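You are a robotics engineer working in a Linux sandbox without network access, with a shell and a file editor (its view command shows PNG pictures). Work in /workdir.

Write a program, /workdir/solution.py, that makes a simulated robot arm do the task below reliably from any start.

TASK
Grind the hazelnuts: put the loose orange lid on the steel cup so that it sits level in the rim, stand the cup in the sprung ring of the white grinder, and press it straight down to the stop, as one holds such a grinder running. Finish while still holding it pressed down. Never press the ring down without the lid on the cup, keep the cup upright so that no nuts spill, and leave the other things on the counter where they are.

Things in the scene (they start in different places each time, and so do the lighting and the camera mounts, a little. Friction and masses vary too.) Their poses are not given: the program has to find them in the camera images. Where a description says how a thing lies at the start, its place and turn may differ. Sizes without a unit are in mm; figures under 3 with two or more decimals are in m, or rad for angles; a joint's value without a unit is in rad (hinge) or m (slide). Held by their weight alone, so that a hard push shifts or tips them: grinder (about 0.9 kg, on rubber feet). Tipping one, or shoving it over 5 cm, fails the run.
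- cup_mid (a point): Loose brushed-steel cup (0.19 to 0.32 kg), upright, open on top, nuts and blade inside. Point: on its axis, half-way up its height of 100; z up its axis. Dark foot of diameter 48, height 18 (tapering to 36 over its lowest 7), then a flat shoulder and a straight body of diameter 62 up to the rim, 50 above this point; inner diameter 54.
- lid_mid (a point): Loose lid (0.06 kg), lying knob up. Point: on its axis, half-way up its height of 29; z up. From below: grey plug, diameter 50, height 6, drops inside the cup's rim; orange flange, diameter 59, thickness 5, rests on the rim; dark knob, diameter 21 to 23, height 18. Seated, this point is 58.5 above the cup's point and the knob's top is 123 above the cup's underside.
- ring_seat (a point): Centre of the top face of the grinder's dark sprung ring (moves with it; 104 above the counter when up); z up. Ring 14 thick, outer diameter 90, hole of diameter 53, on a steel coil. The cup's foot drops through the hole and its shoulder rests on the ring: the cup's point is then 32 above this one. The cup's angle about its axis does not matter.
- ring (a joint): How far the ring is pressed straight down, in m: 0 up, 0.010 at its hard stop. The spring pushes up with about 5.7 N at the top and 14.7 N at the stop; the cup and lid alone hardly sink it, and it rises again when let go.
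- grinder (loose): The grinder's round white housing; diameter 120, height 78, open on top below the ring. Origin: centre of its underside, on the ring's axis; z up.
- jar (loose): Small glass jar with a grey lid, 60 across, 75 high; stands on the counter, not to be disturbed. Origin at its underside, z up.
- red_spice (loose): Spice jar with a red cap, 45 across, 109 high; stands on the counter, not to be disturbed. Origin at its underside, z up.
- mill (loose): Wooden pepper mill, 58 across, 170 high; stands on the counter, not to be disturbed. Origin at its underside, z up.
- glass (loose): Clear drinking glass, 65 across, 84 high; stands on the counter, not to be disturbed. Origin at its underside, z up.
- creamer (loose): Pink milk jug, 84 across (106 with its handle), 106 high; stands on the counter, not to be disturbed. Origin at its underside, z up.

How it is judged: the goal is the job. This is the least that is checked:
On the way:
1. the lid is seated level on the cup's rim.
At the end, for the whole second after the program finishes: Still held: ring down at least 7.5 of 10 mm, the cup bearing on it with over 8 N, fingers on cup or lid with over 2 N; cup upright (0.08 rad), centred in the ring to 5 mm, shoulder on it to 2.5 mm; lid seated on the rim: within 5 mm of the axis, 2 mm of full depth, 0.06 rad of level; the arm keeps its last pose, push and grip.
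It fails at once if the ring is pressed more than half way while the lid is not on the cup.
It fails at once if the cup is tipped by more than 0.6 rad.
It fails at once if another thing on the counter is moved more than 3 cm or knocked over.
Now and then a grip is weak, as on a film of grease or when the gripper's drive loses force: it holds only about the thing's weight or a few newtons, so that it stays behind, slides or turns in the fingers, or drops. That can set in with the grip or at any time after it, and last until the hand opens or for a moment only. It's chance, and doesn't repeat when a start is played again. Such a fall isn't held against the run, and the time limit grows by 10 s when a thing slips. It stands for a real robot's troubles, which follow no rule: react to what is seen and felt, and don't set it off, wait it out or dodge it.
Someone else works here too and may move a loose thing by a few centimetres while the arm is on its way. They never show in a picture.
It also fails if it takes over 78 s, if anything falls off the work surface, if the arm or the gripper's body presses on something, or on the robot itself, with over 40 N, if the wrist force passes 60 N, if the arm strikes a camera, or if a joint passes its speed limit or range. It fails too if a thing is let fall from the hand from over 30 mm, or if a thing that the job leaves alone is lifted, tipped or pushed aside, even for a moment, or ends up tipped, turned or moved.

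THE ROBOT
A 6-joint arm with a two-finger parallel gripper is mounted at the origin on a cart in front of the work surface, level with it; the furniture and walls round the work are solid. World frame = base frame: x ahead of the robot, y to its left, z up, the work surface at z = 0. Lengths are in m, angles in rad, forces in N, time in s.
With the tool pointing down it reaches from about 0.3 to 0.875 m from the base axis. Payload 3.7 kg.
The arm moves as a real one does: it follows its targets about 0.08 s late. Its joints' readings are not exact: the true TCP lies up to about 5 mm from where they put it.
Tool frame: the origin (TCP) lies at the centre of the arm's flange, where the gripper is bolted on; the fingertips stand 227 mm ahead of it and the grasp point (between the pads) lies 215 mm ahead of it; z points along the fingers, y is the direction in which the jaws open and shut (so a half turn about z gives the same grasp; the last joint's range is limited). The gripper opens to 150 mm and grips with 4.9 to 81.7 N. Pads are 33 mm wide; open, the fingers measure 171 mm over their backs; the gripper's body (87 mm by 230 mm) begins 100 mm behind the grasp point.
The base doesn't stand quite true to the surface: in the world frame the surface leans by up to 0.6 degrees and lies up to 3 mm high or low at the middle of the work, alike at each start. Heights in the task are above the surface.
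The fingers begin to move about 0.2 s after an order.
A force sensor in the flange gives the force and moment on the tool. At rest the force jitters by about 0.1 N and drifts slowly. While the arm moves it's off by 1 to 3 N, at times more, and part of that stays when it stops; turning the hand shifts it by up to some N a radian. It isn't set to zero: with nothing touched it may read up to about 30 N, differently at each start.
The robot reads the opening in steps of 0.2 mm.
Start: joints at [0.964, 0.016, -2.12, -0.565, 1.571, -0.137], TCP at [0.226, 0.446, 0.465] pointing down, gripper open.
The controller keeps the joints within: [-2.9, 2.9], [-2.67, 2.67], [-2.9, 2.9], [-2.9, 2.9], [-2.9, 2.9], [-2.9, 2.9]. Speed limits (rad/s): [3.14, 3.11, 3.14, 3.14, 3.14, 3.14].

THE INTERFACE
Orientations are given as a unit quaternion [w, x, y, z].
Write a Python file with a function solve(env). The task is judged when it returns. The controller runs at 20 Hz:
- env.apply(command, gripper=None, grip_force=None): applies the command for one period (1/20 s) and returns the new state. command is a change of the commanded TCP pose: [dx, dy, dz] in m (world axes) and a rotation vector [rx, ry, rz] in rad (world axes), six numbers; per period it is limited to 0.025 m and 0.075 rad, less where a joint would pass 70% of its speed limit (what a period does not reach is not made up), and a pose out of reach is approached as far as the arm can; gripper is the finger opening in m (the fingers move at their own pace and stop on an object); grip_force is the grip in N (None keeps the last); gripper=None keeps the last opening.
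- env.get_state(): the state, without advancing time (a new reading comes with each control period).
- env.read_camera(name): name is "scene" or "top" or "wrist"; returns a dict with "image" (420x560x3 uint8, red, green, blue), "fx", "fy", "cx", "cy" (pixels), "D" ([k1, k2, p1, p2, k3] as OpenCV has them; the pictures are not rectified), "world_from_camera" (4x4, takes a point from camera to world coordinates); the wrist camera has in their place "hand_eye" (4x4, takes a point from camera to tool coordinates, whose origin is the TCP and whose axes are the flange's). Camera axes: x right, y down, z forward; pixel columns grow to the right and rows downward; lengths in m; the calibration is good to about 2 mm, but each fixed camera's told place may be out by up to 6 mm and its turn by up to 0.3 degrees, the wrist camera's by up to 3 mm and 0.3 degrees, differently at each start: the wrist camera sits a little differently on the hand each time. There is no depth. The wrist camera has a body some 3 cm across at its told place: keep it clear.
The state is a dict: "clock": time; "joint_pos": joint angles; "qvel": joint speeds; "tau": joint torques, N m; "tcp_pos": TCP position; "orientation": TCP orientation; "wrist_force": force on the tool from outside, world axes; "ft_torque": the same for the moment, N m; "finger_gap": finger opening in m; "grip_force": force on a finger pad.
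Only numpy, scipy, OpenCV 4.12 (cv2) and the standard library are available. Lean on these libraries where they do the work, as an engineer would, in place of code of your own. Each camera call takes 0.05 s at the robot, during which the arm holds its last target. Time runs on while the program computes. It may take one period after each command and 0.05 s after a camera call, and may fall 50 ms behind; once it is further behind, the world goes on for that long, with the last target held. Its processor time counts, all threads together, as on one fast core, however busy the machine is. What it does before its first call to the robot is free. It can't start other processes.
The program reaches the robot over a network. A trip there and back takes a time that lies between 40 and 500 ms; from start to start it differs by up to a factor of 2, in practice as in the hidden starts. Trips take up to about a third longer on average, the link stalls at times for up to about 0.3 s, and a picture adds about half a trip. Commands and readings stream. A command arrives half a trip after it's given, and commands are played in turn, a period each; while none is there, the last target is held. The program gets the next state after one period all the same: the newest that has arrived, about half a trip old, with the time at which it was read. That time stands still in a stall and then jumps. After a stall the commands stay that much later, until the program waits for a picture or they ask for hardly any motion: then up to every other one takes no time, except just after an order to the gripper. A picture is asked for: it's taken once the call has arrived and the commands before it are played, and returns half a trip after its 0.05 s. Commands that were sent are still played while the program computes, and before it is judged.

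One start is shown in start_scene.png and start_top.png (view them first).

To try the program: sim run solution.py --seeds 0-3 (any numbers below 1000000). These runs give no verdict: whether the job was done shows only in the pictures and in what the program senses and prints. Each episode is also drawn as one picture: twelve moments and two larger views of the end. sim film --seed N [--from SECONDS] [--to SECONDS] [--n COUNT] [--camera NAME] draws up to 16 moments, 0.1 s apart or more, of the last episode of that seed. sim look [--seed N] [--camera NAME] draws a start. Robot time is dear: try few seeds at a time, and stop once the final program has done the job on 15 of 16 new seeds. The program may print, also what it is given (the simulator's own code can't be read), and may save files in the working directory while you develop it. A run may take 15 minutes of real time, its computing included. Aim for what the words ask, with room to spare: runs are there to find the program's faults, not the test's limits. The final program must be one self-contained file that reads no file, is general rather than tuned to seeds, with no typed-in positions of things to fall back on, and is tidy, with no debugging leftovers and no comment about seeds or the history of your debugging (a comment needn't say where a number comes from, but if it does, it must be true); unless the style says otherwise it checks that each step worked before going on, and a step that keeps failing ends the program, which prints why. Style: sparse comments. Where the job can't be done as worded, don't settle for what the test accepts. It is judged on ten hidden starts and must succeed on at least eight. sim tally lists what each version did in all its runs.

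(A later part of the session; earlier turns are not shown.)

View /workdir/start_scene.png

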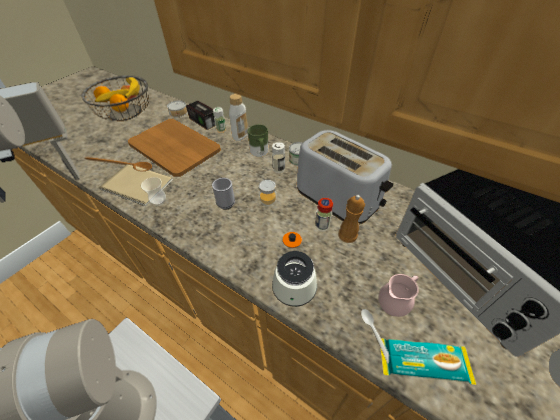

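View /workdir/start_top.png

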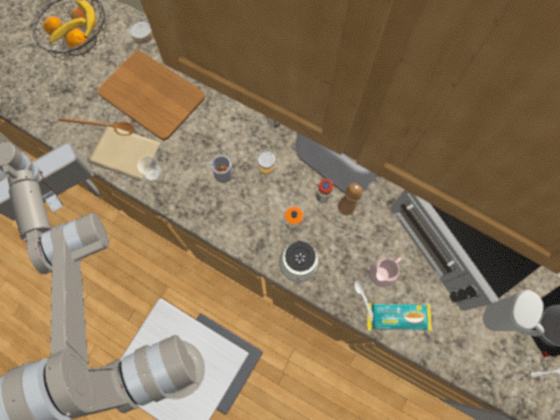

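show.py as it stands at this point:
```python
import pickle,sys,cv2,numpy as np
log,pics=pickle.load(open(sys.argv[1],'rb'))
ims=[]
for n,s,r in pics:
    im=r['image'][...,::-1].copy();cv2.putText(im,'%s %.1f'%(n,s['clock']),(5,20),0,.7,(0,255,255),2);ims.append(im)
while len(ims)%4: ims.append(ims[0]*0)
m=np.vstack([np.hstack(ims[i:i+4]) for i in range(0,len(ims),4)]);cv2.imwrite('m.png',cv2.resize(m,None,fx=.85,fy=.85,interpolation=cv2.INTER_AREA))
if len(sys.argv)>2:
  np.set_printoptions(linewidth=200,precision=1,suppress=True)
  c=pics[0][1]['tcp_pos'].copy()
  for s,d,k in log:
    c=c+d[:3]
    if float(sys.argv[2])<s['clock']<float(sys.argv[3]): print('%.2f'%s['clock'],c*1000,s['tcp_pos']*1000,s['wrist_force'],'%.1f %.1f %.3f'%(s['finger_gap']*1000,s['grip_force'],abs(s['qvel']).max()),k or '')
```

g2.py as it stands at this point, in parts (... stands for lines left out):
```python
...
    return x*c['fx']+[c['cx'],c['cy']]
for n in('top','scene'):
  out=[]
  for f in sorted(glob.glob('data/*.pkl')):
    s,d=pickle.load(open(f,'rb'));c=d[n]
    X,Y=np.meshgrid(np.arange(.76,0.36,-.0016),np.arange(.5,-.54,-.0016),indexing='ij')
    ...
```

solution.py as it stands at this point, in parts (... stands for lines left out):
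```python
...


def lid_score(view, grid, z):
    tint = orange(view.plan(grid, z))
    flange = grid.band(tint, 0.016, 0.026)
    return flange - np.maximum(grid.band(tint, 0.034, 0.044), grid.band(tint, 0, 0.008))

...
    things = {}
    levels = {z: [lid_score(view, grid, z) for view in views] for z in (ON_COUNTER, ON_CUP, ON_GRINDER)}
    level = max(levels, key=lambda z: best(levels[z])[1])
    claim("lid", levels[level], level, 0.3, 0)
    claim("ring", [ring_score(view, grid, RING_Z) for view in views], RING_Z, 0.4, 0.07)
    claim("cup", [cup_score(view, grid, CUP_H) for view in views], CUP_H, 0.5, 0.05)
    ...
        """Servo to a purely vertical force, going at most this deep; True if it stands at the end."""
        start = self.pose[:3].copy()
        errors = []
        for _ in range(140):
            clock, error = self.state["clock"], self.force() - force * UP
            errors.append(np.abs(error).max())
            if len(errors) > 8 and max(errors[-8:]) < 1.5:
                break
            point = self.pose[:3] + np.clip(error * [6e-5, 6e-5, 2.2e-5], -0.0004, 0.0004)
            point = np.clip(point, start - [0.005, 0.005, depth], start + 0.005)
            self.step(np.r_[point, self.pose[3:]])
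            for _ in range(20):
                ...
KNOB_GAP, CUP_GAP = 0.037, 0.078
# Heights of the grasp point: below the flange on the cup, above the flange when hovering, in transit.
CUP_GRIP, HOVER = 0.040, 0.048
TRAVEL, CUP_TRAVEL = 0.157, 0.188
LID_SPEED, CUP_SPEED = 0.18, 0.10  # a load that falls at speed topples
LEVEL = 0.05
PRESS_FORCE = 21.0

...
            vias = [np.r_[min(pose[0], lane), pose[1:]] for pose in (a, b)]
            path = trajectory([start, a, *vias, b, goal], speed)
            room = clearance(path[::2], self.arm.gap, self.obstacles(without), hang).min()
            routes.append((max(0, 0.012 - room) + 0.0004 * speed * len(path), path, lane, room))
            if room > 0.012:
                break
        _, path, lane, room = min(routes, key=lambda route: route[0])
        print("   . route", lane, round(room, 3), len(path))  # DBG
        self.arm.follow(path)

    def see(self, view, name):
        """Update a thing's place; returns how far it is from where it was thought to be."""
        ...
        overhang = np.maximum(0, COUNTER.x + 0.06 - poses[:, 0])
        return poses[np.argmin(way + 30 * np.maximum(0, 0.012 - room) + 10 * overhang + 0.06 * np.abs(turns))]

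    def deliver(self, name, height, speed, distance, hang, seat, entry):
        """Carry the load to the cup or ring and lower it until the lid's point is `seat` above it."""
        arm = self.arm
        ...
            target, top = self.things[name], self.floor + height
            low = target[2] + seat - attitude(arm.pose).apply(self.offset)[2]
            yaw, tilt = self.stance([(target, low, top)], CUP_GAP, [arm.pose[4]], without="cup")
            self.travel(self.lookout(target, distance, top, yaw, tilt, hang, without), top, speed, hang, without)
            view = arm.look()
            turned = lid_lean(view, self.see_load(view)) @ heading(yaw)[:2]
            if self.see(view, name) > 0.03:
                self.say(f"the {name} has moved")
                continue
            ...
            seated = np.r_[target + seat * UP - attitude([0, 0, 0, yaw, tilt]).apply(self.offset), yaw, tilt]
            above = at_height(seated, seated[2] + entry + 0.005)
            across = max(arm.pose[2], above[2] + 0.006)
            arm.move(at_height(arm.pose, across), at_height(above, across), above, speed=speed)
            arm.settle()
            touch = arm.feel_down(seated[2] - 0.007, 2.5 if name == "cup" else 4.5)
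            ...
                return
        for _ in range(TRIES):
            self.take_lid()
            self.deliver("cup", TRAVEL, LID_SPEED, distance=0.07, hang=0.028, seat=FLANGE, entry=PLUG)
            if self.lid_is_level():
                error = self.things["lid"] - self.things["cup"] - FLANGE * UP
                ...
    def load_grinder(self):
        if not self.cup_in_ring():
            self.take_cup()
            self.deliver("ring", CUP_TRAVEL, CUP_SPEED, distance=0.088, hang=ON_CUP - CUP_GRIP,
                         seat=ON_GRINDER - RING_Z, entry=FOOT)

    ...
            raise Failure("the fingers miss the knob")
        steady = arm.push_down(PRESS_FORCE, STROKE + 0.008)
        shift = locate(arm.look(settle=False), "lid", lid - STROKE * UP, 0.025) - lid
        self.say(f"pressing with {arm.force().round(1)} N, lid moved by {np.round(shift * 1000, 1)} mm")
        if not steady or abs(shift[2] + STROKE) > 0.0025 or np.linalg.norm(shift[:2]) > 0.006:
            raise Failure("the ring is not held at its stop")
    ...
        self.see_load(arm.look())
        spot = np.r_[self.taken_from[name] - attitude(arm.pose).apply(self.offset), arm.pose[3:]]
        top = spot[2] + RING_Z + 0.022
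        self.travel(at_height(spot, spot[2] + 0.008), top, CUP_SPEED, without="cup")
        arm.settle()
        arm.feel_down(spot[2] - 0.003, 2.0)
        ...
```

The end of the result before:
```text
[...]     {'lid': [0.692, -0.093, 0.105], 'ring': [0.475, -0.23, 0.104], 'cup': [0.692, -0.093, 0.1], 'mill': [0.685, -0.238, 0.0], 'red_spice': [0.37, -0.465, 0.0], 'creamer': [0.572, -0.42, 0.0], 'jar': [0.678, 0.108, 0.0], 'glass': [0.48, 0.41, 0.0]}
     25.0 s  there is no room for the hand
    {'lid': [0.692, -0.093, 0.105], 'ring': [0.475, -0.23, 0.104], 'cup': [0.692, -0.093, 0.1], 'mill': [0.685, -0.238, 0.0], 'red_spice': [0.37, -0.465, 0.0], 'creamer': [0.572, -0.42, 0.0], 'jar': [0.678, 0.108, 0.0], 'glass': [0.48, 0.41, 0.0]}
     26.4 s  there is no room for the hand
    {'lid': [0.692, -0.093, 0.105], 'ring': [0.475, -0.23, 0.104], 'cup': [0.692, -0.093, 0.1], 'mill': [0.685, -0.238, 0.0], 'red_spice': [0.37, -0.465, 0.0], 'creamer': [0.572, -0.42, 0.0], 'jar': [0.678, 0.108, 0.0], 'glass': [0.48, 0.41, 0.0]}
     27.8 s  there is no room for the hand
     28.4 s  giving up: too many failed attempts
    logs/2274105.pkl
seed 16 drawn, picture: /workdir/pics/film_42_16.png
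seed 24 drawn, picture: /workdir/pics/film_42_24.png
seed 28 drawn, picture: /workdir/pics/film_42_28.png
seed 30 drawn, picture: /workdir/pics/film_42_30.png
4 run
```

```bash
cd /workdir; python3 -c "
import pickle,cv2,numpy as np
o=[]
for f in(2273457,2273900,2274105):
    l,p=pickle.load(open(f'logs/{f}.pkl','rb'))
    o.append(np.hstack([cv2.resize([r for n,s,r in p if n==c][-1]['image'][100:330,120:440,::-1],None,fx=2.2,fy=2.2,interpolation=2) for c in('top','scene')]))
cv2.imwrite('m2.png',np.vstack(o))"; sim film --seed 24 --from 22.6 --to 24.1 --n 16 --camera wrist; python3 show.py logs/2277193.pkl 48 57 | awk 'NR%4==0'
```

View /workdir/m2.png

View /workdir/pics/part_4_24.png

```text
picture: /workdir/pics/part_4_24.png
48.19 [ 531.2 -155.4  436.5] [ 531.3 -155.   439.8] [-0.1  0.9  3.3] 0.5 0.0 0.032 
48.39 [ 531.2 -155.4  434.5] [ 531.3 -155.   437.4] [-0.   1.   5.9] 0.5 1.1 0.040 
48.59 [ 531.1 -155.3  433. ] [ 531.4 -155.1  435.9] [0.3 0.7 7.3] 0.5 1.9 0.032 
48.78 [ 531.  -155.3  431.5] [ 531.4 -155.   434.3] [-0.4  0.7  8.7] 0.5 2.5 0.027 
48.98 [ 530.9 -155.3  430.2] [ 531.4 -155.   433. ] [-0.7  0.9  9.8] 0.5 3.1 0.024 
49.19 [ 530.7 -155.1  429. ] [ 531.2 -155.1  431.9] [-0.8  1.6 10.5] 0.5 3.6 0.024 
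49.38 [ 530.5 -154.9  427.9] [ 531.1 -155.   431. ] [-0.4  1.1 11.5] 0.5 4.0 0.022 
49.59 [ 530.3 -154.7  426.8] [ 530.9 -154.9  430.1] [-0.5  1.4 12. ] 0.5 4.4 0.020 
49.78 [ 530.2 -154.5  425.8] [ 530.8 -154.9  429.2] [-0.8  1.6 12.5] 0.5 4.8 0.019 
49.98 [ 529.9 -154.3  424.8] [ 530.6 -154.8  428.4] [-0.5  1.4 13.3] 0.5 5.2 0.019 
50.17 [ 529.8 -154.1  423.8] [ 530.4 -154.7  427.7] [-0.4  1.  13.5] 0.5 5.5 0.019 
50.38 [ 529.6 -154.   423. ] [ 530.3 -154.7  427.3] [-1.8  1.2 17.5] 0.5 7.4 0.019 
50.58 [ 529.  -153.7  422.6] [ 530.2 -154.6  427.3] [-3.1  2.3 21.4] 0.5 9.4 0.016 
50.79 [ 528.2 -153.3  422.5] [ 530.  -154.5  427.2] [-3.5  2.4 25.7] 0.5 11.6 0.013 
50.98 [ 527.3 -152.8  422.8] [ 529.6 -154.3  427.2] [-2.1  2.2 26.2] 0.5 11.8 0.011 
51.18 [ 527.2 -152.6  422.8] [ 528.8 -154.   427.3] [ 2.5  0.1 21.5] 0.5 9.5 0.011 
51.38 [ 527.9 -152.8  422.5] [ 528.5 -153.9  427.3] [ 3.4 -0.6 20.5] 0.5 8.9 0.003 
51.58 [ 528.7 -153.1  422.2] [ 528.5 -153.9  427.3] [ 3.3 -0.4 20.2] 0.5 8.7 0.003 
51.78 [ 529.2 -153.2  422. ] [ 529.1 -154.1  427.3] [-0.1  1.1 24.2] 0.5 10.9 0.009 
51.98 [ 528.8 -153.   422.2] [ 529.6 -154.2  427.2] [-3.4  1.9 27.5] 0.5 12.5 0.002 
52.18 [ 527.9 -152.6  422.5] [ 529.7 -154.2  427.2] [-3.8  2.1 27.6] 0.5 12.5 0.001 
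52.38 [ 527.1 -152.3  422.8] [ 529.2 -154.   427.2] [-0.8  0.9 25. ] 0.5 11.3 0.011 
52.58 [ 527.3 -152.5  422.7] [ 528.5 -153.7  427.3] [ 3.2 -0.7 20.9] 0.5 9.1 0.007 
52.78 [ 528.1 -152.8  422.5] [ 528.4 -153.6  427.3] [ 3.3 -0.9 21.2] 0.5 9.1 0.002 
52.99 [ 528.8 -153.2  422.2] [ 528.6 -153.7  427.3] [ 2.  -0.4 21.5] 0.5 9.4 0.008 
53.18 [ 528.9 -153.3  422.1] [ 529.2 -154.   427.2] [-1.8  1.5 25.8] 0.5 11.4 0.008 
53.38 [ 528.2 -152.9  422.4] [ 529.5 -154.1  427.2] [-3.6  2.3 27.2] 0.5 12.2 0.002 
53.58 [ 527.4 -152.5  422.7] [ 529.4 -154.1  427.2] [-3.5  2.1 27.8] 0.5 12.4 0.003 
53.78 [ 526.9 -152.2  422.9] [ 528.8 -153.8  427.3] [ 0.3  0.  23.1] 0.5 10.2 0.010 
53.98 [ 527.2 -152.5  422.6] [ 528.2 -153.6  427.3] [ 2.6 -0.9 20.8] 0.5 9.1 0.003 
54.18 [ 527.9 -152.8  422.4] [ 528.2 -153.6  427.3] [ 2.7 -1.  20.7] 0.5 9.0 0.002 
54.38 [ 528.4 -153.2  422.1] [ 528.4 -153.6  427.3] [ 1.4 -0.3 22.4] 0.5 9.7 0.008 
54.59 [ 528.5 -153.3  422. ] [ 529.  -153.9  427.2] [-2.1  0.8 26.5] 0.5 11.8 0.008 
54.79 [ 527.8 -153.1  422.3] [ 529.1 -153.9  427.2] [-2.8  1.1 27.3] 0.5 12.1 0.002 
54.98 [ 527.2 -153.   422.6] [ 529.1 -153.9  427.2] [-2.6  1.1 27.3] 0.5 12.1 0.004 
55.19 [ 526.6 -152.9  422.8] [ 528.6 -153.7  427.3] [ 0.1  0.3 23.7] 0.5 10.4 0.007 
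55.39 [ 526.9 -153.1  422.7] [ 528.2 -153.5  427.3] [ 2.9 -0.9 21. ] 0.5 9.0 0.004 
55.59 [ 526.9 -153.1  422.7] [ 528.2 -153.5  427.3] [ 2.8 -0.8 21. ] 0.5 9.0 0.002 
55.79 [ 526.9 -153.1  422.7] [ 528.2 -153.5  427.3] [ 2.8 -0.8 21. ] 0.5 9.0 0.001 
56.27 [ 526.9 -153.1  422.7] [ 528.2 -153.5  427.3] [ 2.8 -0.7 20.9] 0.5 9.0 0.002
```

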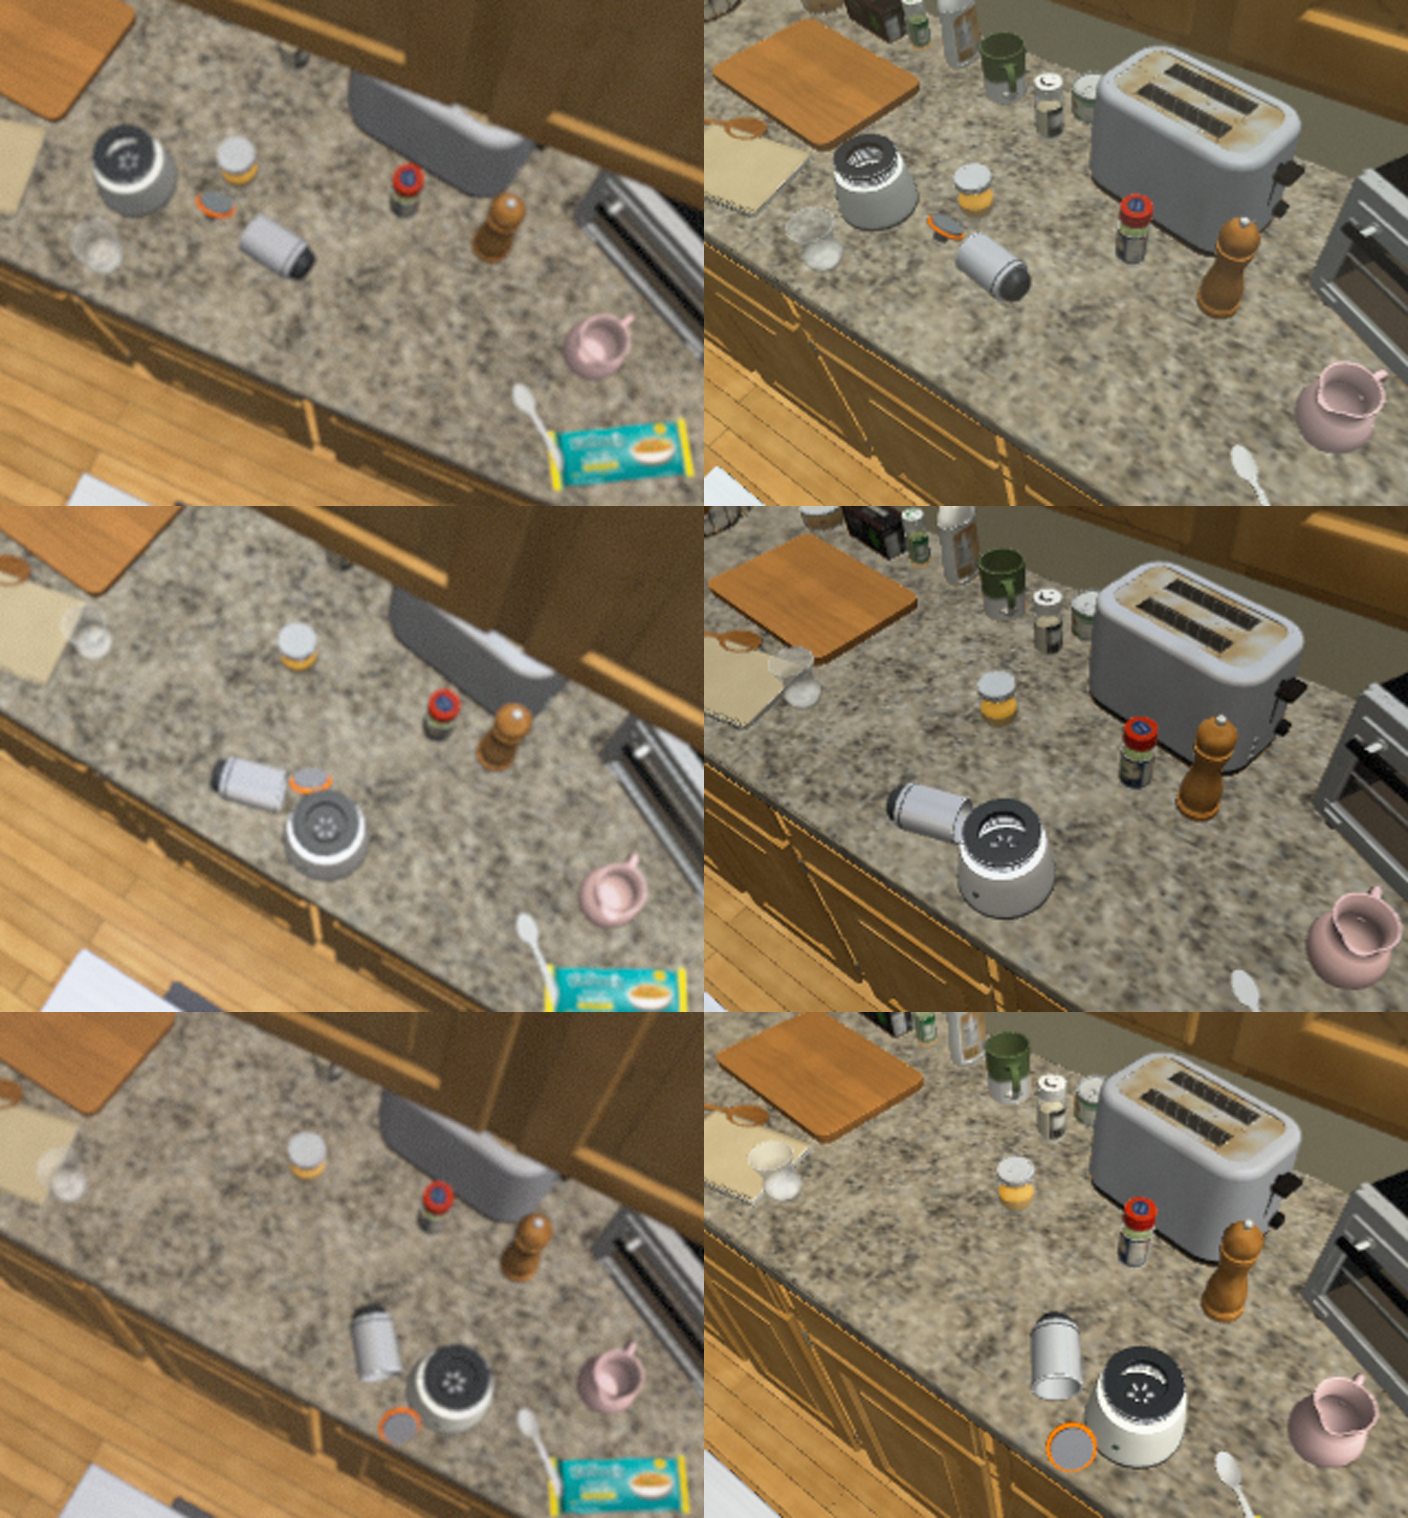

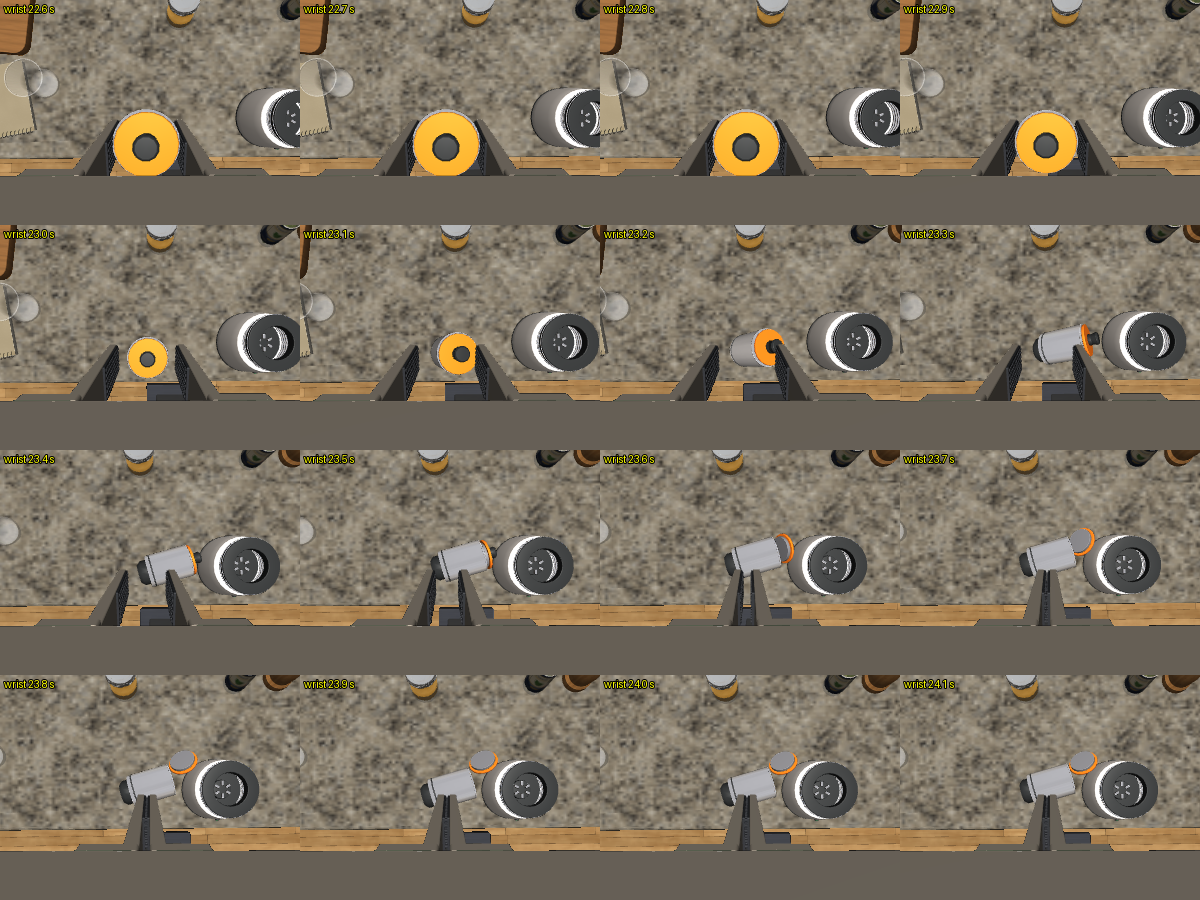

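```bash
cd /workdir; python3 - <<'E'
import re
s=open('solution.py').read()
def rep(a,b):
    global s
    assert s.count(a)==1,(a,s.count(a))
    s=s.replace(a,b)
rep("height, speed, distance, hang","height, distance, hang")
rep("top, speed, hang, without)","top, CARRY_SPEED, hang, without)")
rep("above, speed=speed)","above, speed=0.15)")
rep('TRAVEL, LID_SPEED, distance','TRAVEL, distance')
rep('CUP_TRAVEL, CUP_SPEED, distance','CUP_TRAVEL, distance')
rep("top, CUP_SPEED, without","top, CARRY_SPEED, without")
rep("LID_SPEED, CUP_SPEED = 0.18, 0.10  # a load that falls at speed topples\n","CARRY_SPEED = 0.22\n")
rep("CUP_TRAVEL = 0.157, 0.188","CUP_TRAVEL = 0.157, 0.190")
rep('''    tint = orange(view.plan(grid, z))
''','''    r, g, b = cv2.split(view.plan(grid, z))
    tint = np.minimum(r, 2 * g) - b
''')
rep('level, 0.3, 0)','level, 0.4, 0)')
rep("errors.append(np.abs(error).max())","errors.append(np.abs(error * [0.6, 0.6, 1]).max())")
rep("np.clip(error * [6e-5, 6e-5, 2.2e-5], -0.0004, 0.0004)","np.clip(2.2e-5 * error, -0.0004, 0.0004)")
rep("for _ in range(140)","for _ in range(130)")
rep("start - [0.005, 0.005, depth], start + 0.005","start - [0.004, 0.004, depth], start + 0.004")
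rep("if self.see(view, name) > 0.03:","if self.see(view, name) > 0.015:")
rep("len(path), path, lane, room))","len(path), path))")
rep("        _, path, lane, room = min(routes, key=lambda route: route[0])\n","")
rep("        self.arm.follow(path)\n","        self.arm.follow(min(routes, key=lambda route: route[0])[1])\n")
rep('''        self.say(f"pressing with {arm.force().round(1)} N, lid moved by {np.round(shift * 1000, 1)} mm")''','''        self.say(f"pressing with {arm.force().round(1)} N, the lid has gone {np.round(shift * 1000, 1)} mm")''')
s=re.sub(r".*# DBG\n","",s)
open('solution.py','w').write(s)
E
cat > t6.py <<'E'
import pickle,glob,solution as S,numpy as np
from solution import *
def go(sh,tag):
    vs=[View(c,c['world_from_camera']) for c in sh]
    try: t=survey(vs);r=t['lid'].round(3)
    except Failure as e: r=e
    sc=[round(float(np.mean([lid_score(v,COUNTER,z).max() for v in vs])),2) for z in(.011,.105)]
    print(tag,r,sc)
for f in sorted(glob.glob('data/*.pkl')):
    s,d=pickle.load(open(f,'rb'));go([d['top'],d['scene']],'')
for f in(2277193,2273457,2273900,2274105,2263819):
    l,p=pickle.load(open(f'logs/{f}.pkl','rb'));go([[r for n,s,r in p if n==c][-1] for c in('top','scene')],f)
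E
python3 t6.py; cat solution.py; awk 'length>120' solution.py
```

```text
 [0.6   0.065 0.011] [0.77, 0.69]
 [0.52  0.02  0.011] [0.82, 0.74]
 [0.468 0.35  0.011] [0.69, 0.61]
 [0.605 0.027 0.011] [0.74, 0.66]
 [ 0.617 -0.057  0.011] [0.74, 0.66]
 [ 0.595 -0.078  0.011] [0.74, 0.66]
 [ 0.548 -0.035  0.011] [0.82, 0.72]
 [0.51  0.17  0.011] [0.73, 0.66]
 [0.482 0.25  0.011] [0.72, 0.64]
 [ 0.49  -0.048  0.011] [0.75, 0.69]
 [0.608 0.137 0.011] [0.74, 0.66]
 [0.442 0.188 0.011] [0.72, 0.64]
 [0.473 0.15  0.011] [0.75, 0.68]
 [0.542 0.145 0.011] [0.75, 0.66]
 [ 0.518 -0.178  0.011] [0.75, 0.68]
 [ 0.608 -0.258  0.011] [0.75, 0.68]
 [ 0.588 -0.155  0.011] [0.75, 0.64]
 [ 0.475 -0.143  0.011] [0.85, 0.76]
 [ 0.58  -0.05   0.011] [0.81, 0.72]
 [ 0.458 -0.11   0.011] [0.8, 0.71]
 [ 0.412 -0.132  0.011] [0.84, 0.61]
2277193 [0.43  0.165 0.105] [0.77, 0.78]
2273457 the lid is not to be seen standing on the counter [0.23, 0.25]
2273900 the lid is not to be seen standing on the counter [0.24, 0.28]
2274105 the lid is not to be seen standing on the counter [0.23, 0.29]
2263819 the cup is not to be seen standing on the counter [0.84, 0.75]
"""Put the lid on the cup, stand the cup in the grinder's ring and hold it pressed down."""
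from collections import namedtuple
from contextlib import suppress

import cv2
import numpy as np
from scipy import ndimage
from scipy.optimize import least_squares
from scipy.spatial.transform import Rotation

cv2.setNumThreads(1)
UP = np.array([0.0, 0.0, 1.0])

# A thing's point is the centre of its top face: the lid's flange, the cup's rim, the ring.
LID_R, FLANGE, PLUG, KNOB_H = 0.0295, 0.005, 0.006, 0.018
CUP_R, CUP_BORE, CUP_H, FOOT = 0.031, 0.027, 0.100, 0.018
RING_R, RING_Z, STROKE = 0.045, 0.104, 0.010
ON_COUNTER, ON_CUP, ON_GRINDER = PLUG + FLANGE, CUP_H + FLANGE, RING_Z - FOOT + CUP_H + FLANGE
CYLINDERS = {  # radius, height
    "cup": [(CUP_R, CUP_H)], "ring": [(0.06, 0.078), (RING_R, RING_Z)],
    "mill": [(0.029, 0.170)], "red_spice": [(0.023, 0.109)], "creamer": [(0.052, 0.106)],
    "jar": [(0.03, 0.075)], "glass": [(0.033, 0.084)],
}


class Failure(Exception):
    """A step did not work."""


# ---------------------------------------------------------------- vision

class View:
    """A picture with its calibration and the camera's pose in the world."""

    def __init__(self, shot, pose):
        self.rgb = shot["image"].astype(np.float32) / 255
        self.K = np.array([[shot["fx"], 0, shot["cx"]], [0, shot["fy"], shot["cy"]], [0, 0, 1]])
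        self.D = np.asarray(shot["D"], float)
        self.eye = pose[:3, 3]
        self.from_world = np.linalg.inv(pose)[:3]

    def project(self, points):
        local = points @ self.from_world[:, :3].T + self.from_world[:, 3]
        return cv2.projectPoints(local, np.zeros(3), np.zeros(3), self.K, self.D)[0][:, 0]

    def plan(self, grid, z):
        """The picture resampled on a level plane: rows run along y, columns along x."""
        plane = np.array([[grid.step, 0, grid.x], [0, grid.step, grid.y], [0, 0, z], [0, 0, 1]])
        maps = cv2.initUndistortRectifyMap(self.K, self.D, np.linalg.inv(self.from_world @ plane),
                                           np.eye(3), (grid.cols, grid.rows), cv2.CV_32FC1)
        return cv2.remap(self.rgb, *maps, cv2.INTER_LINEAR, borderMode=cv2.BORDER_REPLICATE)


class Grid(namedtuple("Grid", "x y cols rows step")):
    """A patch of the counter, with filters that respond to round things."""

    def offsets(self, radius):
        n = int(radius / self.step) + 2
        dy, dx = np.mgrid[-n:n + 1, -n:n + 1].astype(np.float32) * self.step
        return dx, dy, np.hypot(dx, dy)

    def band(self, image, inner, outer):
        r = self.offsets(outer)[2]
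        kernel = ((r >= inner) & (r <= outer)).astype(np.float32)
        return cv2.filter2D(image, -1, kernel / kernel.sum())

    def spot(self, image, radius):
        return self.band(image, 0, 0.8 * radius) - self.band(image, 1.4 * radius, 2 * radius)

    def edge(self, image, radius):
        """How steadily the image brightens outward across a circle, from -1 to 1."""
        gx, gy = cv2.Sobel(image, -1, 1, 0) / 8, cv2.Sobel(image, -1, 0, 1) / 8
        size = cv2.magnitude(gx, gy) + 0.015
        dx, dy, r = self.offsets(radius)
        weight = np.maximum(0, 1 - np.abs(r - radius) / self.step)
        weight /= weight.sum() * radius
        return cv2.filter2D(gx / size, -1, weight * dx) + cv2.filter2D(gy / size, -1, weight * dy)

    def peak(self, score):
        _, best, _, (col, row) = cv2.minMaxLoc(score)
        return np.array([self.x + col * self.step, self.y + row * self.step]), best

    def distance(self, point):
        rows, cols = np.ogrid[:self.rows, :self.cols]
        return np.hypot(self.x + cols * self.step - point[0], self.y + rows * self.step - point[1])


def grey(rgb):
    return cv2.cvtColor(rgb, cv2.COLOR_RGB2GRAY)


def orange(rgb):
    return rgb[..., 0] - rgb[..., 2]


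def lid_score(view, grid, z):
    r, g, b = cv2.split(view.plan(grid, z))
    tint = np.minimum(r, 2 * g) - b
    flange = grid.band(tint, 0.016, 0.026)
    return flange - np.maximum(grid.band(tint, 0.034, 0.044), grid.band(tint, 0, 0.008))


def cup_score(view, grid, z):
    rgb = view.plan(grid, z)
    blue = np.ascontiguousarray(rgb[..., 2])
    rim = grid.edge(blue, CUP_BORE - 0.001) - grid.edge(blue, CUP_R + 0.001)
    return rim / 2 - 2 * np.maximum(0, grid.band(orange(rgb), 0.024, CUP_R))


def ring_score(view, grid, z):
    light = grey(view.plan(grid, z))
    contrast = grid.band(light, 0.047, 0.055) - grid.band(light, 0.031, 0.042)
    return grid.edge(light, RING_R) / 2 + contrast


def bystander_scores(view, grid):
    def column(colour, radius, heights):
        return np.mean([grid.spot(colour(*cv2.split(view.plan(grid, z))), radius) for z in heights], 0)

    return {
        "mill": column(lambda r, g, b: np.clip((g - b) / (r + 0.05), 0, 0.3), 0.025, (0.02, 0.08, 0.14)),
        "red_spice": column(lambda r, g, b: r - 2 * g + b, 0.022, (0.10,)),
        "creamer": column(lambda r, g, b: np.clip(r - 2 * g + b, 0, 0.12), 0.04, (0.04, 0.09)),
        "jar": column(lambda r, g, b: b, 0.027, (0.075,)) + column(lambda r, g, b: r - b, 0.025, (0.015,)),
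        "glass": -grid.edge(grey(view.plan(grid, 0.005)), 0.025)
                 - grid.edge(grey(view.plan(grid, 0.084)), 0.033) / 2,
    }


COUNTER = Grid(0.37, -0.53, 150, 400, 0.0025)


def survey(views):
    """Rough places of everything on the counter, from the two fixed cameras."""
    grid = COUNTER
    for view in views:
        counter = np.median(view.plan(grid, 0)[::4, ::4], axis=(0, 1))
        view.rgb = view.rgb * (counter.mean() / counter)
    free = np.ones((grid.rows, grid.cols), np.float32)

    def best(scores):
        # The dilation forgives the cameras' disagreement.
        slack = np.ones((5, 5), np.uint8)
        total = np.mean([cv2.dilate(score, slack) for score in scores], 0)
        return grid.peak(cv2.GaussianBlur(total, (0, 0), 1.5) * free)

    def claim(name, scores, z, least, radius):
        xy, score = best(scores)
        if score > least:
            things[name] = np.append(xy, z)
            free[grid.distance(xy) < radius] = 0

    things = {}
    levels = {z: [lid_score(view, grid, z) for view in views] for z in (ON_COUNTER, ON_CUP, ON_GRINDER)}
    level = max(levels, key=lambda z: best(levels[z])[1])
    claim("lid", levels[level], level, 0.4, 0)
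    claim("ring", [ring_score(view, grid, RING_Z) for view in views], RING_Z, 0.4, 0.07)
    claim("cup", [cup_score(view, grid, CUP_H) for view in views], CUP_H, 0.5, 0.05)
    if "lid" in things and level != ON_COUNTER:
        # A raised lid hides what it lies on.
        things.setdefault("cup", things["lid"] - FLANGE * UP)
        things.setdefault("ring", np.append(things["lid"][:2], RING_Z))
    for name, radius in (("lid", 0.05), ("cup", 0.05), ("ring", 0.075)):
        if name not in things:
            raise Failure(f"the {name} is not to be seen standing on the counter")
        free[grid.distance(things[name]) < radius] = 0
    scores = [bystander_scores(view, grid) for view in views]
    for name in scores[0]:
        claim(name, [score[name] for score in scores], 0, -np.inf, 0.05)
    return things


# A round edge as it shows in pictures: radius, depth of its side wall, 1 if it brightens outward.
Edge = namedtuple("Edge", "radius wall sign")
Model = namedtuple("Model", "score least channel edges reach")
MODELS = {
    "lid": Model(lid_score, 0.09, orange, [Edge(0.0291, 0.002, -1)], 11),
    "cup": Model(cup_score, 0.25, lambda rgb: rgb[..., 2], [Edge(CUP_BORE, 0, 1), Edge(CUP_R, 0, -1)], 5),
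    "ring": Model(ring_score, 0.22, grey, [Edge(0.0447, 0, 1)], 5),
}
KNOB_HEAD, KNOB_HEAD_Z = Edge(0.0109, None, 1), 0.016
AROUND = np.array([[np.cos(a), np.sin(a), 0] for a in np.linspace(0, 2 * np.pi, 96, endpoint=False)])


def trace(view, image, centre, edge, reach):
    """Find an edge near its expected outline: model offsets, pixels and pixel normals."""
    facing = AROUND @ (view.eye - centre) > edge.radius
    offsets = edge.radius * AROUND - np.outer(facing * (edge.wall or 0), UP)
    pixels = view.project(centre + offsets)
    normals = view.project(centre + offsets + 0.001 * AROUND) - pixels
    normals /= np.linalg.norm(normals, axis=1, keepdims=True)
    steps = np.arange(-reach - 1, reach + 1.1, 0.25)
    lines = pixels[:, None] + steps[:, None] * normals[:, None]
    profile = ndimage.map_coordinates(image, [lines[..., 1], lines[..., 0]], order=1, mode="nearest")
    slope = edge.sign * ndimage.gaussian_filter1d(profile, 3, axis=1, order=1) * 4
    at = slope[:, 4:-4].argmax(1) + 4
    before, peak, after = (slope[np.arange(len(at)), at + k] for k in (-1, 0, 1))
    found = (peak > max(0.012, 0.3 * np.percentile(peak, 85))) & (peak >= before) & (peak >= after)
    if edge.wall is None:
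        found &= ~facing
    shift = steps[at] + 0.125 * (before - after) / np.minimum(before - 2 * peak + after, -1e-9)
    return offsets[found], (pixels + shift[:, None] * normals)[found], normals[found]


def fit(view, image, centre, edges, first_reach, axes=np.eye(3)):
    """Move the centre along the axes until the edges match; also returns the share that do."""
    for reach in (first_reach, 4, 2):
        traces = [trace(view, image, centre, edge, reach) for edge in edges]
        offsets, pixels, normals = map(np.vstack, zip(*traces))
        if len(offsets) < 10:
            return centre, 0.0

        def misfit(mm):
            return ((view.project(centre + mm @ axes / 1000 + offsets) - pixels) * normals).sum(1)

        result = least_squares(misfit, np.zeros(len(axes)), loss="cauchy", f_scale=reach / 5, max_nfev=20)
        centre = centre + result.x @ axes / 1000
    return centre, np.sum(np.abs(result.fun) < 0.8) / (len(AROUND) * len(edges))


def locate(view, name, guess, span=0.07):
    """The thing's point from a wrist picture, sought within a span of the guess."""
    model = MODELS[name]
    step = 0.0015
    half = round((span + 0.05) / step)
    grid = Grid(guess[0] - half * step, guess[1] - half * step, 2 * half + 1, 2 * half + 1, step)
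    xy, score = grid.peak(model.score(view, grid, guess[2]) * (grid.distance(guess) < span))
    centre, share = fit(view, model.channel(view.rgb), np.append(xy, guess[2]), model.edges, model.reach)
    if score < model.least or share < 0.3:
        raise Failure(f"the wrist camera does not find the {name}")
    return centre


def lid_lean(view, lid):
    """Level part of the lid's axis, from where the knob's head stands over the flange; NaN if unseen."""
    head, share = fit(view, orange(view.rgb), lid + KNOB_HEAD_Z * UP, [KNOB_HEAD], 8, np.eye(3)[:2])
    return (head - lid)[:2] / KNOB_HEAD_Z if share > 0.18 else np.full(2, np.nan)


# ---------------------------------------------------------------- clearance

# A pose is (x, y, z, yaw, tilt) of the grasp point; tilt leans the hand back about the jaws' axis.
GRASP, TIP, PAD = 0.215, 0.227, 0.0165
SHOULDER_Z, ARM_OFFSET, WRIST_LINK, WRIST = 0.275, 0.068, 0.213, 0.05
TIGHTEST_FOLD = 0.145
TILTS = (0.0, 0.12, 0.25, 0.35, 0.45)
YAWS = np.linspace(-1.2, 1.2, 13)
ROOM = 0.018
# Keep-out zones of the fixed furniture (wall cabinet, back row, oven): normal, offset, lowest z, highest z.
FURNITURE = (((1, 0), 0.662, 0.365, 9), ((1, 0), 0.73, -9, 0.22), ((0.87, -0.49), 0.79, -9, 0.3))


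def attitude(poses):
    poses = np.asarray(poses)
    angles = np.stack([poses[..., 3], -poses[..., 4], np.full_like(poses[..., 3], np.pi)], -1)
    return Rotation.from_euler("ZYX", angles)


def lattice(*axes):
    return np.stack(np.meshgrid(*axes), -1).reshape(-1, 3)


def hand_points(gap):
    """Points on the hand and wrist, in tool axes about the grasp point."""
    back = gap / 2 + 0.011
    parts = [
        lattice([-PAD, 0, PAD], [-back, back], np.linspace(0.125, TIP, 6)),
        lattice([-0.026, 0.027], np.linspace(-0.115, 0.115, 13), [0.01, 0.085, 0.115]),
        lattice([0], [-0.115, 0.115], [0.01, 0.115]),
        lattice([-0.065, -0.045], [-0.015, 0.015], [0.09, 0.118]),
        lattice([0.063, 0.094], [-0.016, 0.016], [0.003, 0.036]),
        0.032 * AROUND[::12], 0.032 * AROUND[::12] - 0.115 * UP,
    ]
    return np.vstack(parts) - GRASP * UP


def fourth_joint(poses):
    """Where the arm's fourth joint stands for each pose, and its axis."""
    fingers = attitude(poses).apply(UP)
    wrist = poses[:, :3] - (GRASP + WRIST) * fingers
    swing = np.arctan2(wrist[:, 1], wrist[:, 0]) - np.arcsin(ARM_OFFSET / np.hypot(*wrist[:, :2].T))
    axis = np.column_stack([-np.sin(swing), np.cos(swing), 0 * swing])
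    link = np.cross(fingers, axis)
    return wrist - WRIST_LINK * link / np.linalg.norm(link, axis=1, keepdims=True), axis


def clearance(poses, gap, cylinders, hang=0.0):
    """Least distance from the hand, its load and the wrist to any obstacle; one per pose."""
    joint, axis = fourth_joint(poses)
    parts = [np.einsum("nij,mj->nmi", attitude(poses).as_matrix(), hand_points(gap)) + poses[:, None, :3],
             joint[:, None] + np.linspace(-0.14, 0.04, 5)[:, None] * axis[:, None] - 0.05 * UP]
    if hang:
        parts.append(poses[:, None, :3] + CUP_R * AROUND[::8] - hang * UP)
    x, y, z = np.moveaxis(np.concatenate(parts, 1), -1, 0)
    gaps = [np.maximum(np.hypot(x - cx, y - cy) - radius, z - top) for cx, cy, radius, top in cylinders]
    gaps += [np.maximum(offset - nx * x - ny * y, np.maximum(low - z, z - high))
             for (nx, ny), offset, low, high in FURNITURE]
    reach = np.cross(joint, axis)[:, 2]
    unfolded = np.hypot(reach, np.maximum(0, joint[:, 2] - SHOULDER_Z)) - TIGHTEST_FOLD
    return np.minimum(np.min(gaps, axis=(0, 2)), unfolded)


def heel(tilt):
    """The fingertips' lowest edge: how far behind and below the grasp point it lies."""
    c, s = np.cos(tilt), np.sin(tilt)
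    return PAD * c - (TIP - GRASP) * s, (TIP - GRASP) * c + PAD * s


def heading(yaw):
    return np.array([np.cos(yaw), np.sin(yaw), 0])


def at_height(pose, z):
< truncated lines 340-503 >
...1.0


class Job:
    def __init__(self, env):
        self.env = env
        self.arm = Arm(env)
        self.home = self.arm.pose.copy()
        self.things = {}
        self.taken_from = {}
        self.floor = 0.0  # the counter's height as the wrist camera last saw it
        self.side_bias = 0.0  # where the wrist camera sees the middle of the jaws
        self.offset = None  # the carried lid's point, in tool axes about the grasp point

    def say(self, text):
        print(f"{self.arm.state['clock']:5.1f} s  {text}")

    def obstacles(self, without=None):
        return [(*self.things[name][:2], radius, self.floor + top)
                for name, parts in CYLINDERS.items() if name != without for radius, top in parts]

    def stance(self, sites, gap, tilts=TILTS, liked=0.25, without=None):
        """One tilt, and a yaw for each site (point, lowest z, highest z), that leave the hand most room."""
        options = []
        for tilt in tilts:
            yaws, rooms, worth = [], [], -0.02 * abs(tilt - liked)
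            for point, low, high in sites:
                poses = np.array([[*point[:2], z, yaw, tilt] for yaw in YAWS for z in np.linspace(low, high, 3)])
                others = [c for c in self.obstacles(without) if apart(np.array(c), point) > 0.03]
                room = clearance(poses, gap, others).reshape(len(YAWS), -1).min(1)
                merit = np.minimum(room, ROOM) + np.minimum(room, 0.006) - 0.003 * np.abs(YAWS)
                yaws.append(YAWS[merit.argmax()])
                rooms.append(room[merit.argmax()])
                worth += merit.max()
            options.append((worth, min(rooms), tilt, yaws[0]))
        _, room, tilt, yaw = max(options)
        if room < -0.004:
            raise Failure("there is no room for the hand")
        return yaw, tilt

    def travel(self, goal, top, speed=0.33, hang=0.0, without=None):
        """Up, across and down, keeping toward the counter's front where the straight way is tight."""
        start = self.arm.pose
        if apart(start, goal) < 0.012 and np.allclose(start[3:], goal[3:]):
            return self.arm.move(goal)
        a, b = at_height(start, max(top, start[2])), at_height(goal, max(top, goal[2]))
        routes = []
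        for lane in (np.inf, 0.58, 0.55, 0.52, 0.48):
            vias = [np.r_[min(pose[0], lane), pose[1:]] for pose in (a, b)]
            path = trajectory([start, a, *vias, b, goal], speed)
            room = clearance(path[::2], self.arm.gap, self.obstacles(without), hang).min()
            routes.append((max(0, 0.012 - room) + 0.0004 * speed * len(path), path))
            if room > 0.012:
                break
        self.arm.follow(min(routes, key=lambda route: route[0])[1])

    def see(self, view, name):
        """Update a thing's place; returns how far it is from where it was thought to be."""
        before = self.things[name]
        self.things[name] = locate(view, name, before)
        return apart(self.things[name], before)

    def see_load(self, view):
        """Update where the carried lid sits in the hand; it may have slid down."""
        turn, hand = attitude(self.arm.pose), self.arm.measured()
        for slide in (0, 0.025, 0.05):
            with suppress(Failure):
                lid = locate(view, "lid", hand + turn.apply(self.offset) - slide * UP, 0.025)
                self.things["lid"], self.offset = lid, turn.inv().apply(lid - hand)
                return lid
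        raise Failure("the load is not in the hand")

    def over(self, point, z, yaw, tilt):
        """The pose that centres the jaws on a point seen by the wrist camera."""
        return np.r_[point[:2] - self.side_bias * heading(yaw - np.pi / 2)[:2], z, yaw, tilt]

    def hover_height(self):
        return max(self.floor + TRAVEL, self.things["lid"][2] + HOVER)

    def hover(self, yaw, tilt):
        z = self.hover_height()
        self.travel(self.over(self.things["lid"], z, yaw, tilt), z, without="cup")

    def pick(self, name, width, force):
        """Grip, lift a little and see that the lid came along; if not, it is lowered again."""
        arm, lid = self.arm, self.things["lid"]
        self.taken_from[name] = lid
        self.offset = attitude(arm.pose).inv().apply(lid - arm.pose[:3])
        if not arm.grip(width, force):
            self.say(f"poor grip on the {name}: {arm.gap * 1000:.0f} mm, {arm.state['grip_force']:.0f} N")
            return False
        gripped_at = arm.pose[2]
        arm.rise(0.012, speed=0.06, watch=False)
        risen = self.see_load(arm.look())[2] - lid[2]
        lag = arm.pose[2] - gripped_at - risen
        if lag < 0.004 and arm.state["grip_force"] > force / 2 and abs(arm.state["finger_gap"] - arm.gap) < 0.002:
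            self.say(f"{name} in hand")
            return True
        self.say(f"weak grip on the {name}: {lag * 1000:.0f} mm behind, {arm.state['grip_force']:.0f} N")
        arm.rise(-max(0, risen - 0.001), speed=0.06, watch=False)
        self.things["lid"] = lid
        return False

    def lookout(self, target, distance, z, yaw, tilt, hang, without):
        """A pose beside the target, and well inside the counter, from which the load does not hide it."""
        turns = np.linspace(-1.3, 1.3, 7)
        poses = np.array([np.r_[(target - distance * heading(yaw + turn))[:2], z, yaw, tilt] for turn in turns])
        room = clearance(poses, self.arm.gap, self.obstacles(without), hang)
        way = np.linalg.norm(poses[:, :2] - self.arm.pose[:2], axis=1)
        overhang = np.maximum(0, COUNTER.x + 0.06 - poses[:, 0])
        return poses[np.argmin(way + 30 * np.maximum(0, 0.012 - room) + 10 * overhang + 0.06 * np.abs(turns))]

    def deliver(self, name, height, distance, hang, seat, entry):
        """Carry the load to the cup or ring and lower it until the lid's point is `seat` above it."""
        arm = self.arm
        without = "cup" if name == "ring" else None
        for _ in range(TRIES):
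            target, top = self.things[name], self.floor + height
            low = target[2] + seat - attitude(arm.pose).apply(self.offset)[2]
            yaw, tilt = self.stance([(target, low, top)], CUP_GAP, [arm.pose[4]], without="cup")
            self.travel(self.lookout(target, distance, top, yaw, tilt, hang, without), top, CARRY_SPEED, hang, without)
            view = arm.look()
            turned = lid_lean(view, self.see_load(view)) @ heading(yaw)[:2]
            if self.see(view, name) > 0.015:
                self.say(f"the {name} has moved")
                continue
            if abs(turned) > 0.035:
                self.say(f"the load has turned {turned:.2f} rad in the fingers")
                tilt += np.clip(turned, -0.2, 0.2)
            target = self.things[name]
            self.floor = target[2] - CYLINDERS[name][-1][1]
            seated = np.r_[target + seat * UP - attitude([0, 0, 0, yaw, tilt]).apply(self.offset), yaw, tilt]
            above = at_height(seated, seated[2] + entry + 0.005)
            across = max(arm.pose[2], above[2] + 0.006)
            arm.move(at_height(arm.pose, across), at_height(above, across), above, speed=0.15)
            arm.settle()
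            touch = arm.feel_down(seated[2] - 0.007, 2.5 if name == "cup" else 4.5)
            if touch is not None:
                arm.move(at_height(arm.pose, touch))
            high = self.see_load(arm.look(settle=False))[2] - target[2] - seat
            # A load that slides in a weak grip is seated without being felt.
            slid = attitude(arm.pose).apply(self.offset)[2] - (target[2] + seat - seated[2])
            if -0.006 < high < 0.003 and (touch is not None or slid > 0.002):
                return arm.set_jaws(CUP_GAP)
            self.say(f"it did not go into the {name}")
            arm.move(at_height(arm.pose, max(arm.pose[2], self.floor + height)), speed=0.1)
        raise Failure(f"the load does not go into the {name}")

    def lid_is_level(self):
        view = self.arm.look()
        self.see(view, "lid")
        lean = np.linalg.norm(lid_lean(view, self.things["lid"]))
        self.say(f"the lid leans {lean:.3f} rad")
        return lean < LEVEL

    def lid_stance(self):
        lid, cup, top = self.things["lid"], self.things["cup"], self.hover_height()
        sites = [(lid, lid[2] + 0.017, top), (cup, self.floor + ON_CUP + 0.017, top)]
        return self.stance(sites, KNOB_GAP, TILTS[1:])

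    def take_lid(self):
        arm = self.arm
        arm.set_jaws(KNOB_GAP, wait=False)
        self.hover(*self.lid_stance())
        self.see(arm.look(), "lid")
        if abs(self.things["lid"][2] - ON_COUNTER) < 0.012:
            self.floor = self.things["lid"][2] - ON_COUNTER
        yaw, tilt = self.lid_stance()
        for _ in range(TRIES + 1):
            lid, below = self.things["lid"], heel(tilt)[1]
            self.travel(self.over(lid, lid[2] + KNOB_H + 0.012 + below, yaw, tilt), self.hover_height())
            if self.see(arm.look(), "lid") > 0.006:
                self.say("the lid has moved")
                yaw, tilt = self.lid_stance()
                continue
            lid = self.things["lid"]
            arm.move(self.over(lid, lid[2] + below + 0.007, yaw, tilt), speed=0.1)
            arm.settle()
            touch = arm.feel_down(lid[2] + below - 0.006, 2.0)
            if touch is not None:
                arm.move(at_height(arm.pose, touch + 0.0018), watch=False)
            if self.pick("lid", 0.021, 25):
                self.side_bias = np.clip(self.offset[1], -0.004, 0.004)
                return
            arm.set_jaws(KNOB_GAP)
        raise Failure("the lid cannot be picked up")

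    def cup_stance(self):
        lid, top = self.things["lid"], self.floor + CUP_TRAVEL
        sites = [(lid, lid[2] - CUP_GRIP, top), (self.things["ring"], self.floor + ON_GRINDER - CUP_GRIP, top)]
        return self.stance(sites, CUP_GAP, TILTS[1:], without="cup")

    def close_cup(self):
        if apart(self.things["lid"], self.things["cup"]) < 0.03:
            self.arm.set_jaws(CUP_GAP, wait=False)
            self.hover(*self.cup_stance())
            if self.lid_is_level():
                self.things["cup"] = self.things["lid"] - FLANGE * UP
                return
        for _ in range(TRIES):
            self.take_lid()
            self.deliver("cup", TRAVEL, distance=0.07, hang=0.028, seat=FLANGE, entry=PLUG)
            if self.lid_is_level():
                error = self.things["lid"] - self.things["cup"] - FLANGE * UP
                self.say(f"lid on the cup, {np.round(error * 1000, 1)} mm from its seat")
                if np.linalg.norm(error[:2]) < 0.004 and -0.006 < error[2] < 0.003:
                    return
        raise Failure("the lid does not sit level on the cup")

    def take_cup(self):
        arm = self.arm
        for _ in range(TRIES + 1):
            yaw, tilt = self.cup_stance()
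            if apart(arm.pose, self.things["lid"]) > 0.008 or not np.allclose(arm.pose[3:], [yaw, tilt]):
                self.hover(yaw, tilt)
                if self.see(arm.look(), "lid") > 0.006:
                    continue
            lid = self.things["lid"]
            grip = self.over(lid, lid[2] - CUP_GRIP, yaw, tilt)
            arm.move(at_height(grip, max(arm.pose[2] - 0.01, grip[2])), grip, speed=0.15)
            if self.pick("cup", 2 * CUP_R, 45):
                return
            arm.set_jaws(CUP_GAP)
            if not self.lid_is_level():
                raise Failure("the lid has come off its seat")
        raise Failure("the cup cannot be picked up")

    def cup_in_ring(self):
        lid, ring = self.things["lid"], self.things["ring"]
        return apart(lid, ring) < 0.02 and abs(lid[2] - ring[2] - (ON_GRINDER - RING_Z)) < 0.01

    def load_grinder(self):
        if not self.cup_in_ring():
            self.take_cup()
            self.deliver("ring", CUP_TRAVEL, distance=0.088, hang=ON_CUP - CUP_GRIP,
                         seat=ON_GRINDER - RING_Z, entry=FOOT)

    def press(self):
        arm, lid = self.arm, self.things["lid"]
        yaw, tilt = self.stance([(lid, lid[2] + 0.02, lid[2] + HOVER)], 0.0, liked=0.0, without="cup")
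        self.hover(yaw, tilt)
        if not (self.lid_is_level() and self.cup_in_ring()):
            raise Failure("the closed cup does not stand in the ring")
        lid = self.things["lid"]
        self.say(f"cup in the ring, its lid {apart(lid, self.things['ring']) * 1000:.1f} mm off the axis")
        arm.set_jaws(0.0)
        behind, below = heel(tilt)
        knob = lid[2] + KNOB_H + below
        arm.move(self.over(lid + (behind - 0.002) * heading(yaw), knob + 0.006, yaw, tilt), speed=0.1)
        arm.settle()
        if arm.feel_down(knob - 0.008, 2.0) is None:
            raise Failure("the fingers miss the knob")
        steady = arm.push_down(PRESS_FORCE, STROKE + 0.008)
        shift = locate(arm.look(settle=False), "lid", lid - STROKE * UP, 0.025) - lid
        self.say(f"pressing with {arm.force().round(1)} N, the lid has gone {np.round(shift * 1000, 1)} mm")
        if not steady or abs(shift[2] + STROKE) > 0.0025 or np.linalg.norm(shift[:2]) > 0.006:
            raise Failure("the ring is not held at its stop")

    def put_back(self):
        arm = self.arm
        name = "cup" if arm.state["finger_gap"] > LID_R + CUP_R else "lid"
        self.see_load(arm.look())
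        spot = np.r_[self.taken_from[name] - attitude(arm.pose).apply(self.offset), arm.pose[3:]]
        top = spot[2] + RING_Z + 0.022
        self.travel(at_height(spot, spot[2] + 0.008), top, CARRY_SPEED, without="cup")
        arm.settle()
        arm.feel_down(spot[2] - 0.003, 2.0)
        self.things["lid"] = self.taken_from[name]
        arm.set_jaws(arm.state["finger_gap"] + 0.016)

    def withdraw(self):
        """Set down whatever is still held and clear the fixed cameras' view."""
        arm = self.arm
        holding, arm.held_gap = arm.held_gap, None
        arm.rise(0.005, watch=False)
        arm.settle()
        if holding and arm.state["finger_gap"] > 0.015:
            self.put_back()
        if not np.allclose(arm.pose[:2], self.home[:2], atol=0.01):
            self.travel(self.home, self.hover_height(), without="cup")
        arm.settle()

    def attempt(self):
        shots = [self.env.read_camera(name) for name in ("top", "scene")]
        self.things = survey([View(shot, shot["world_from_camera"]) for shot in shots])
        self.close_cup()
        self.load_grinder()
        self.press()

    def run(self):
        for _ in range(TRIES):
            try:
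                return self.attempt()
            except Failure as failure:
                self.say(failure)
                if self.things:
                    self.withdraw()
        raise Failure("too many failed attempts")


def solve(env):
    job = Job(env)
    try:
        job.run()
        job.say("done: holding the cup pressed down")
    except Failure as failure:
        job.say(f"giving up: {failure}")
```

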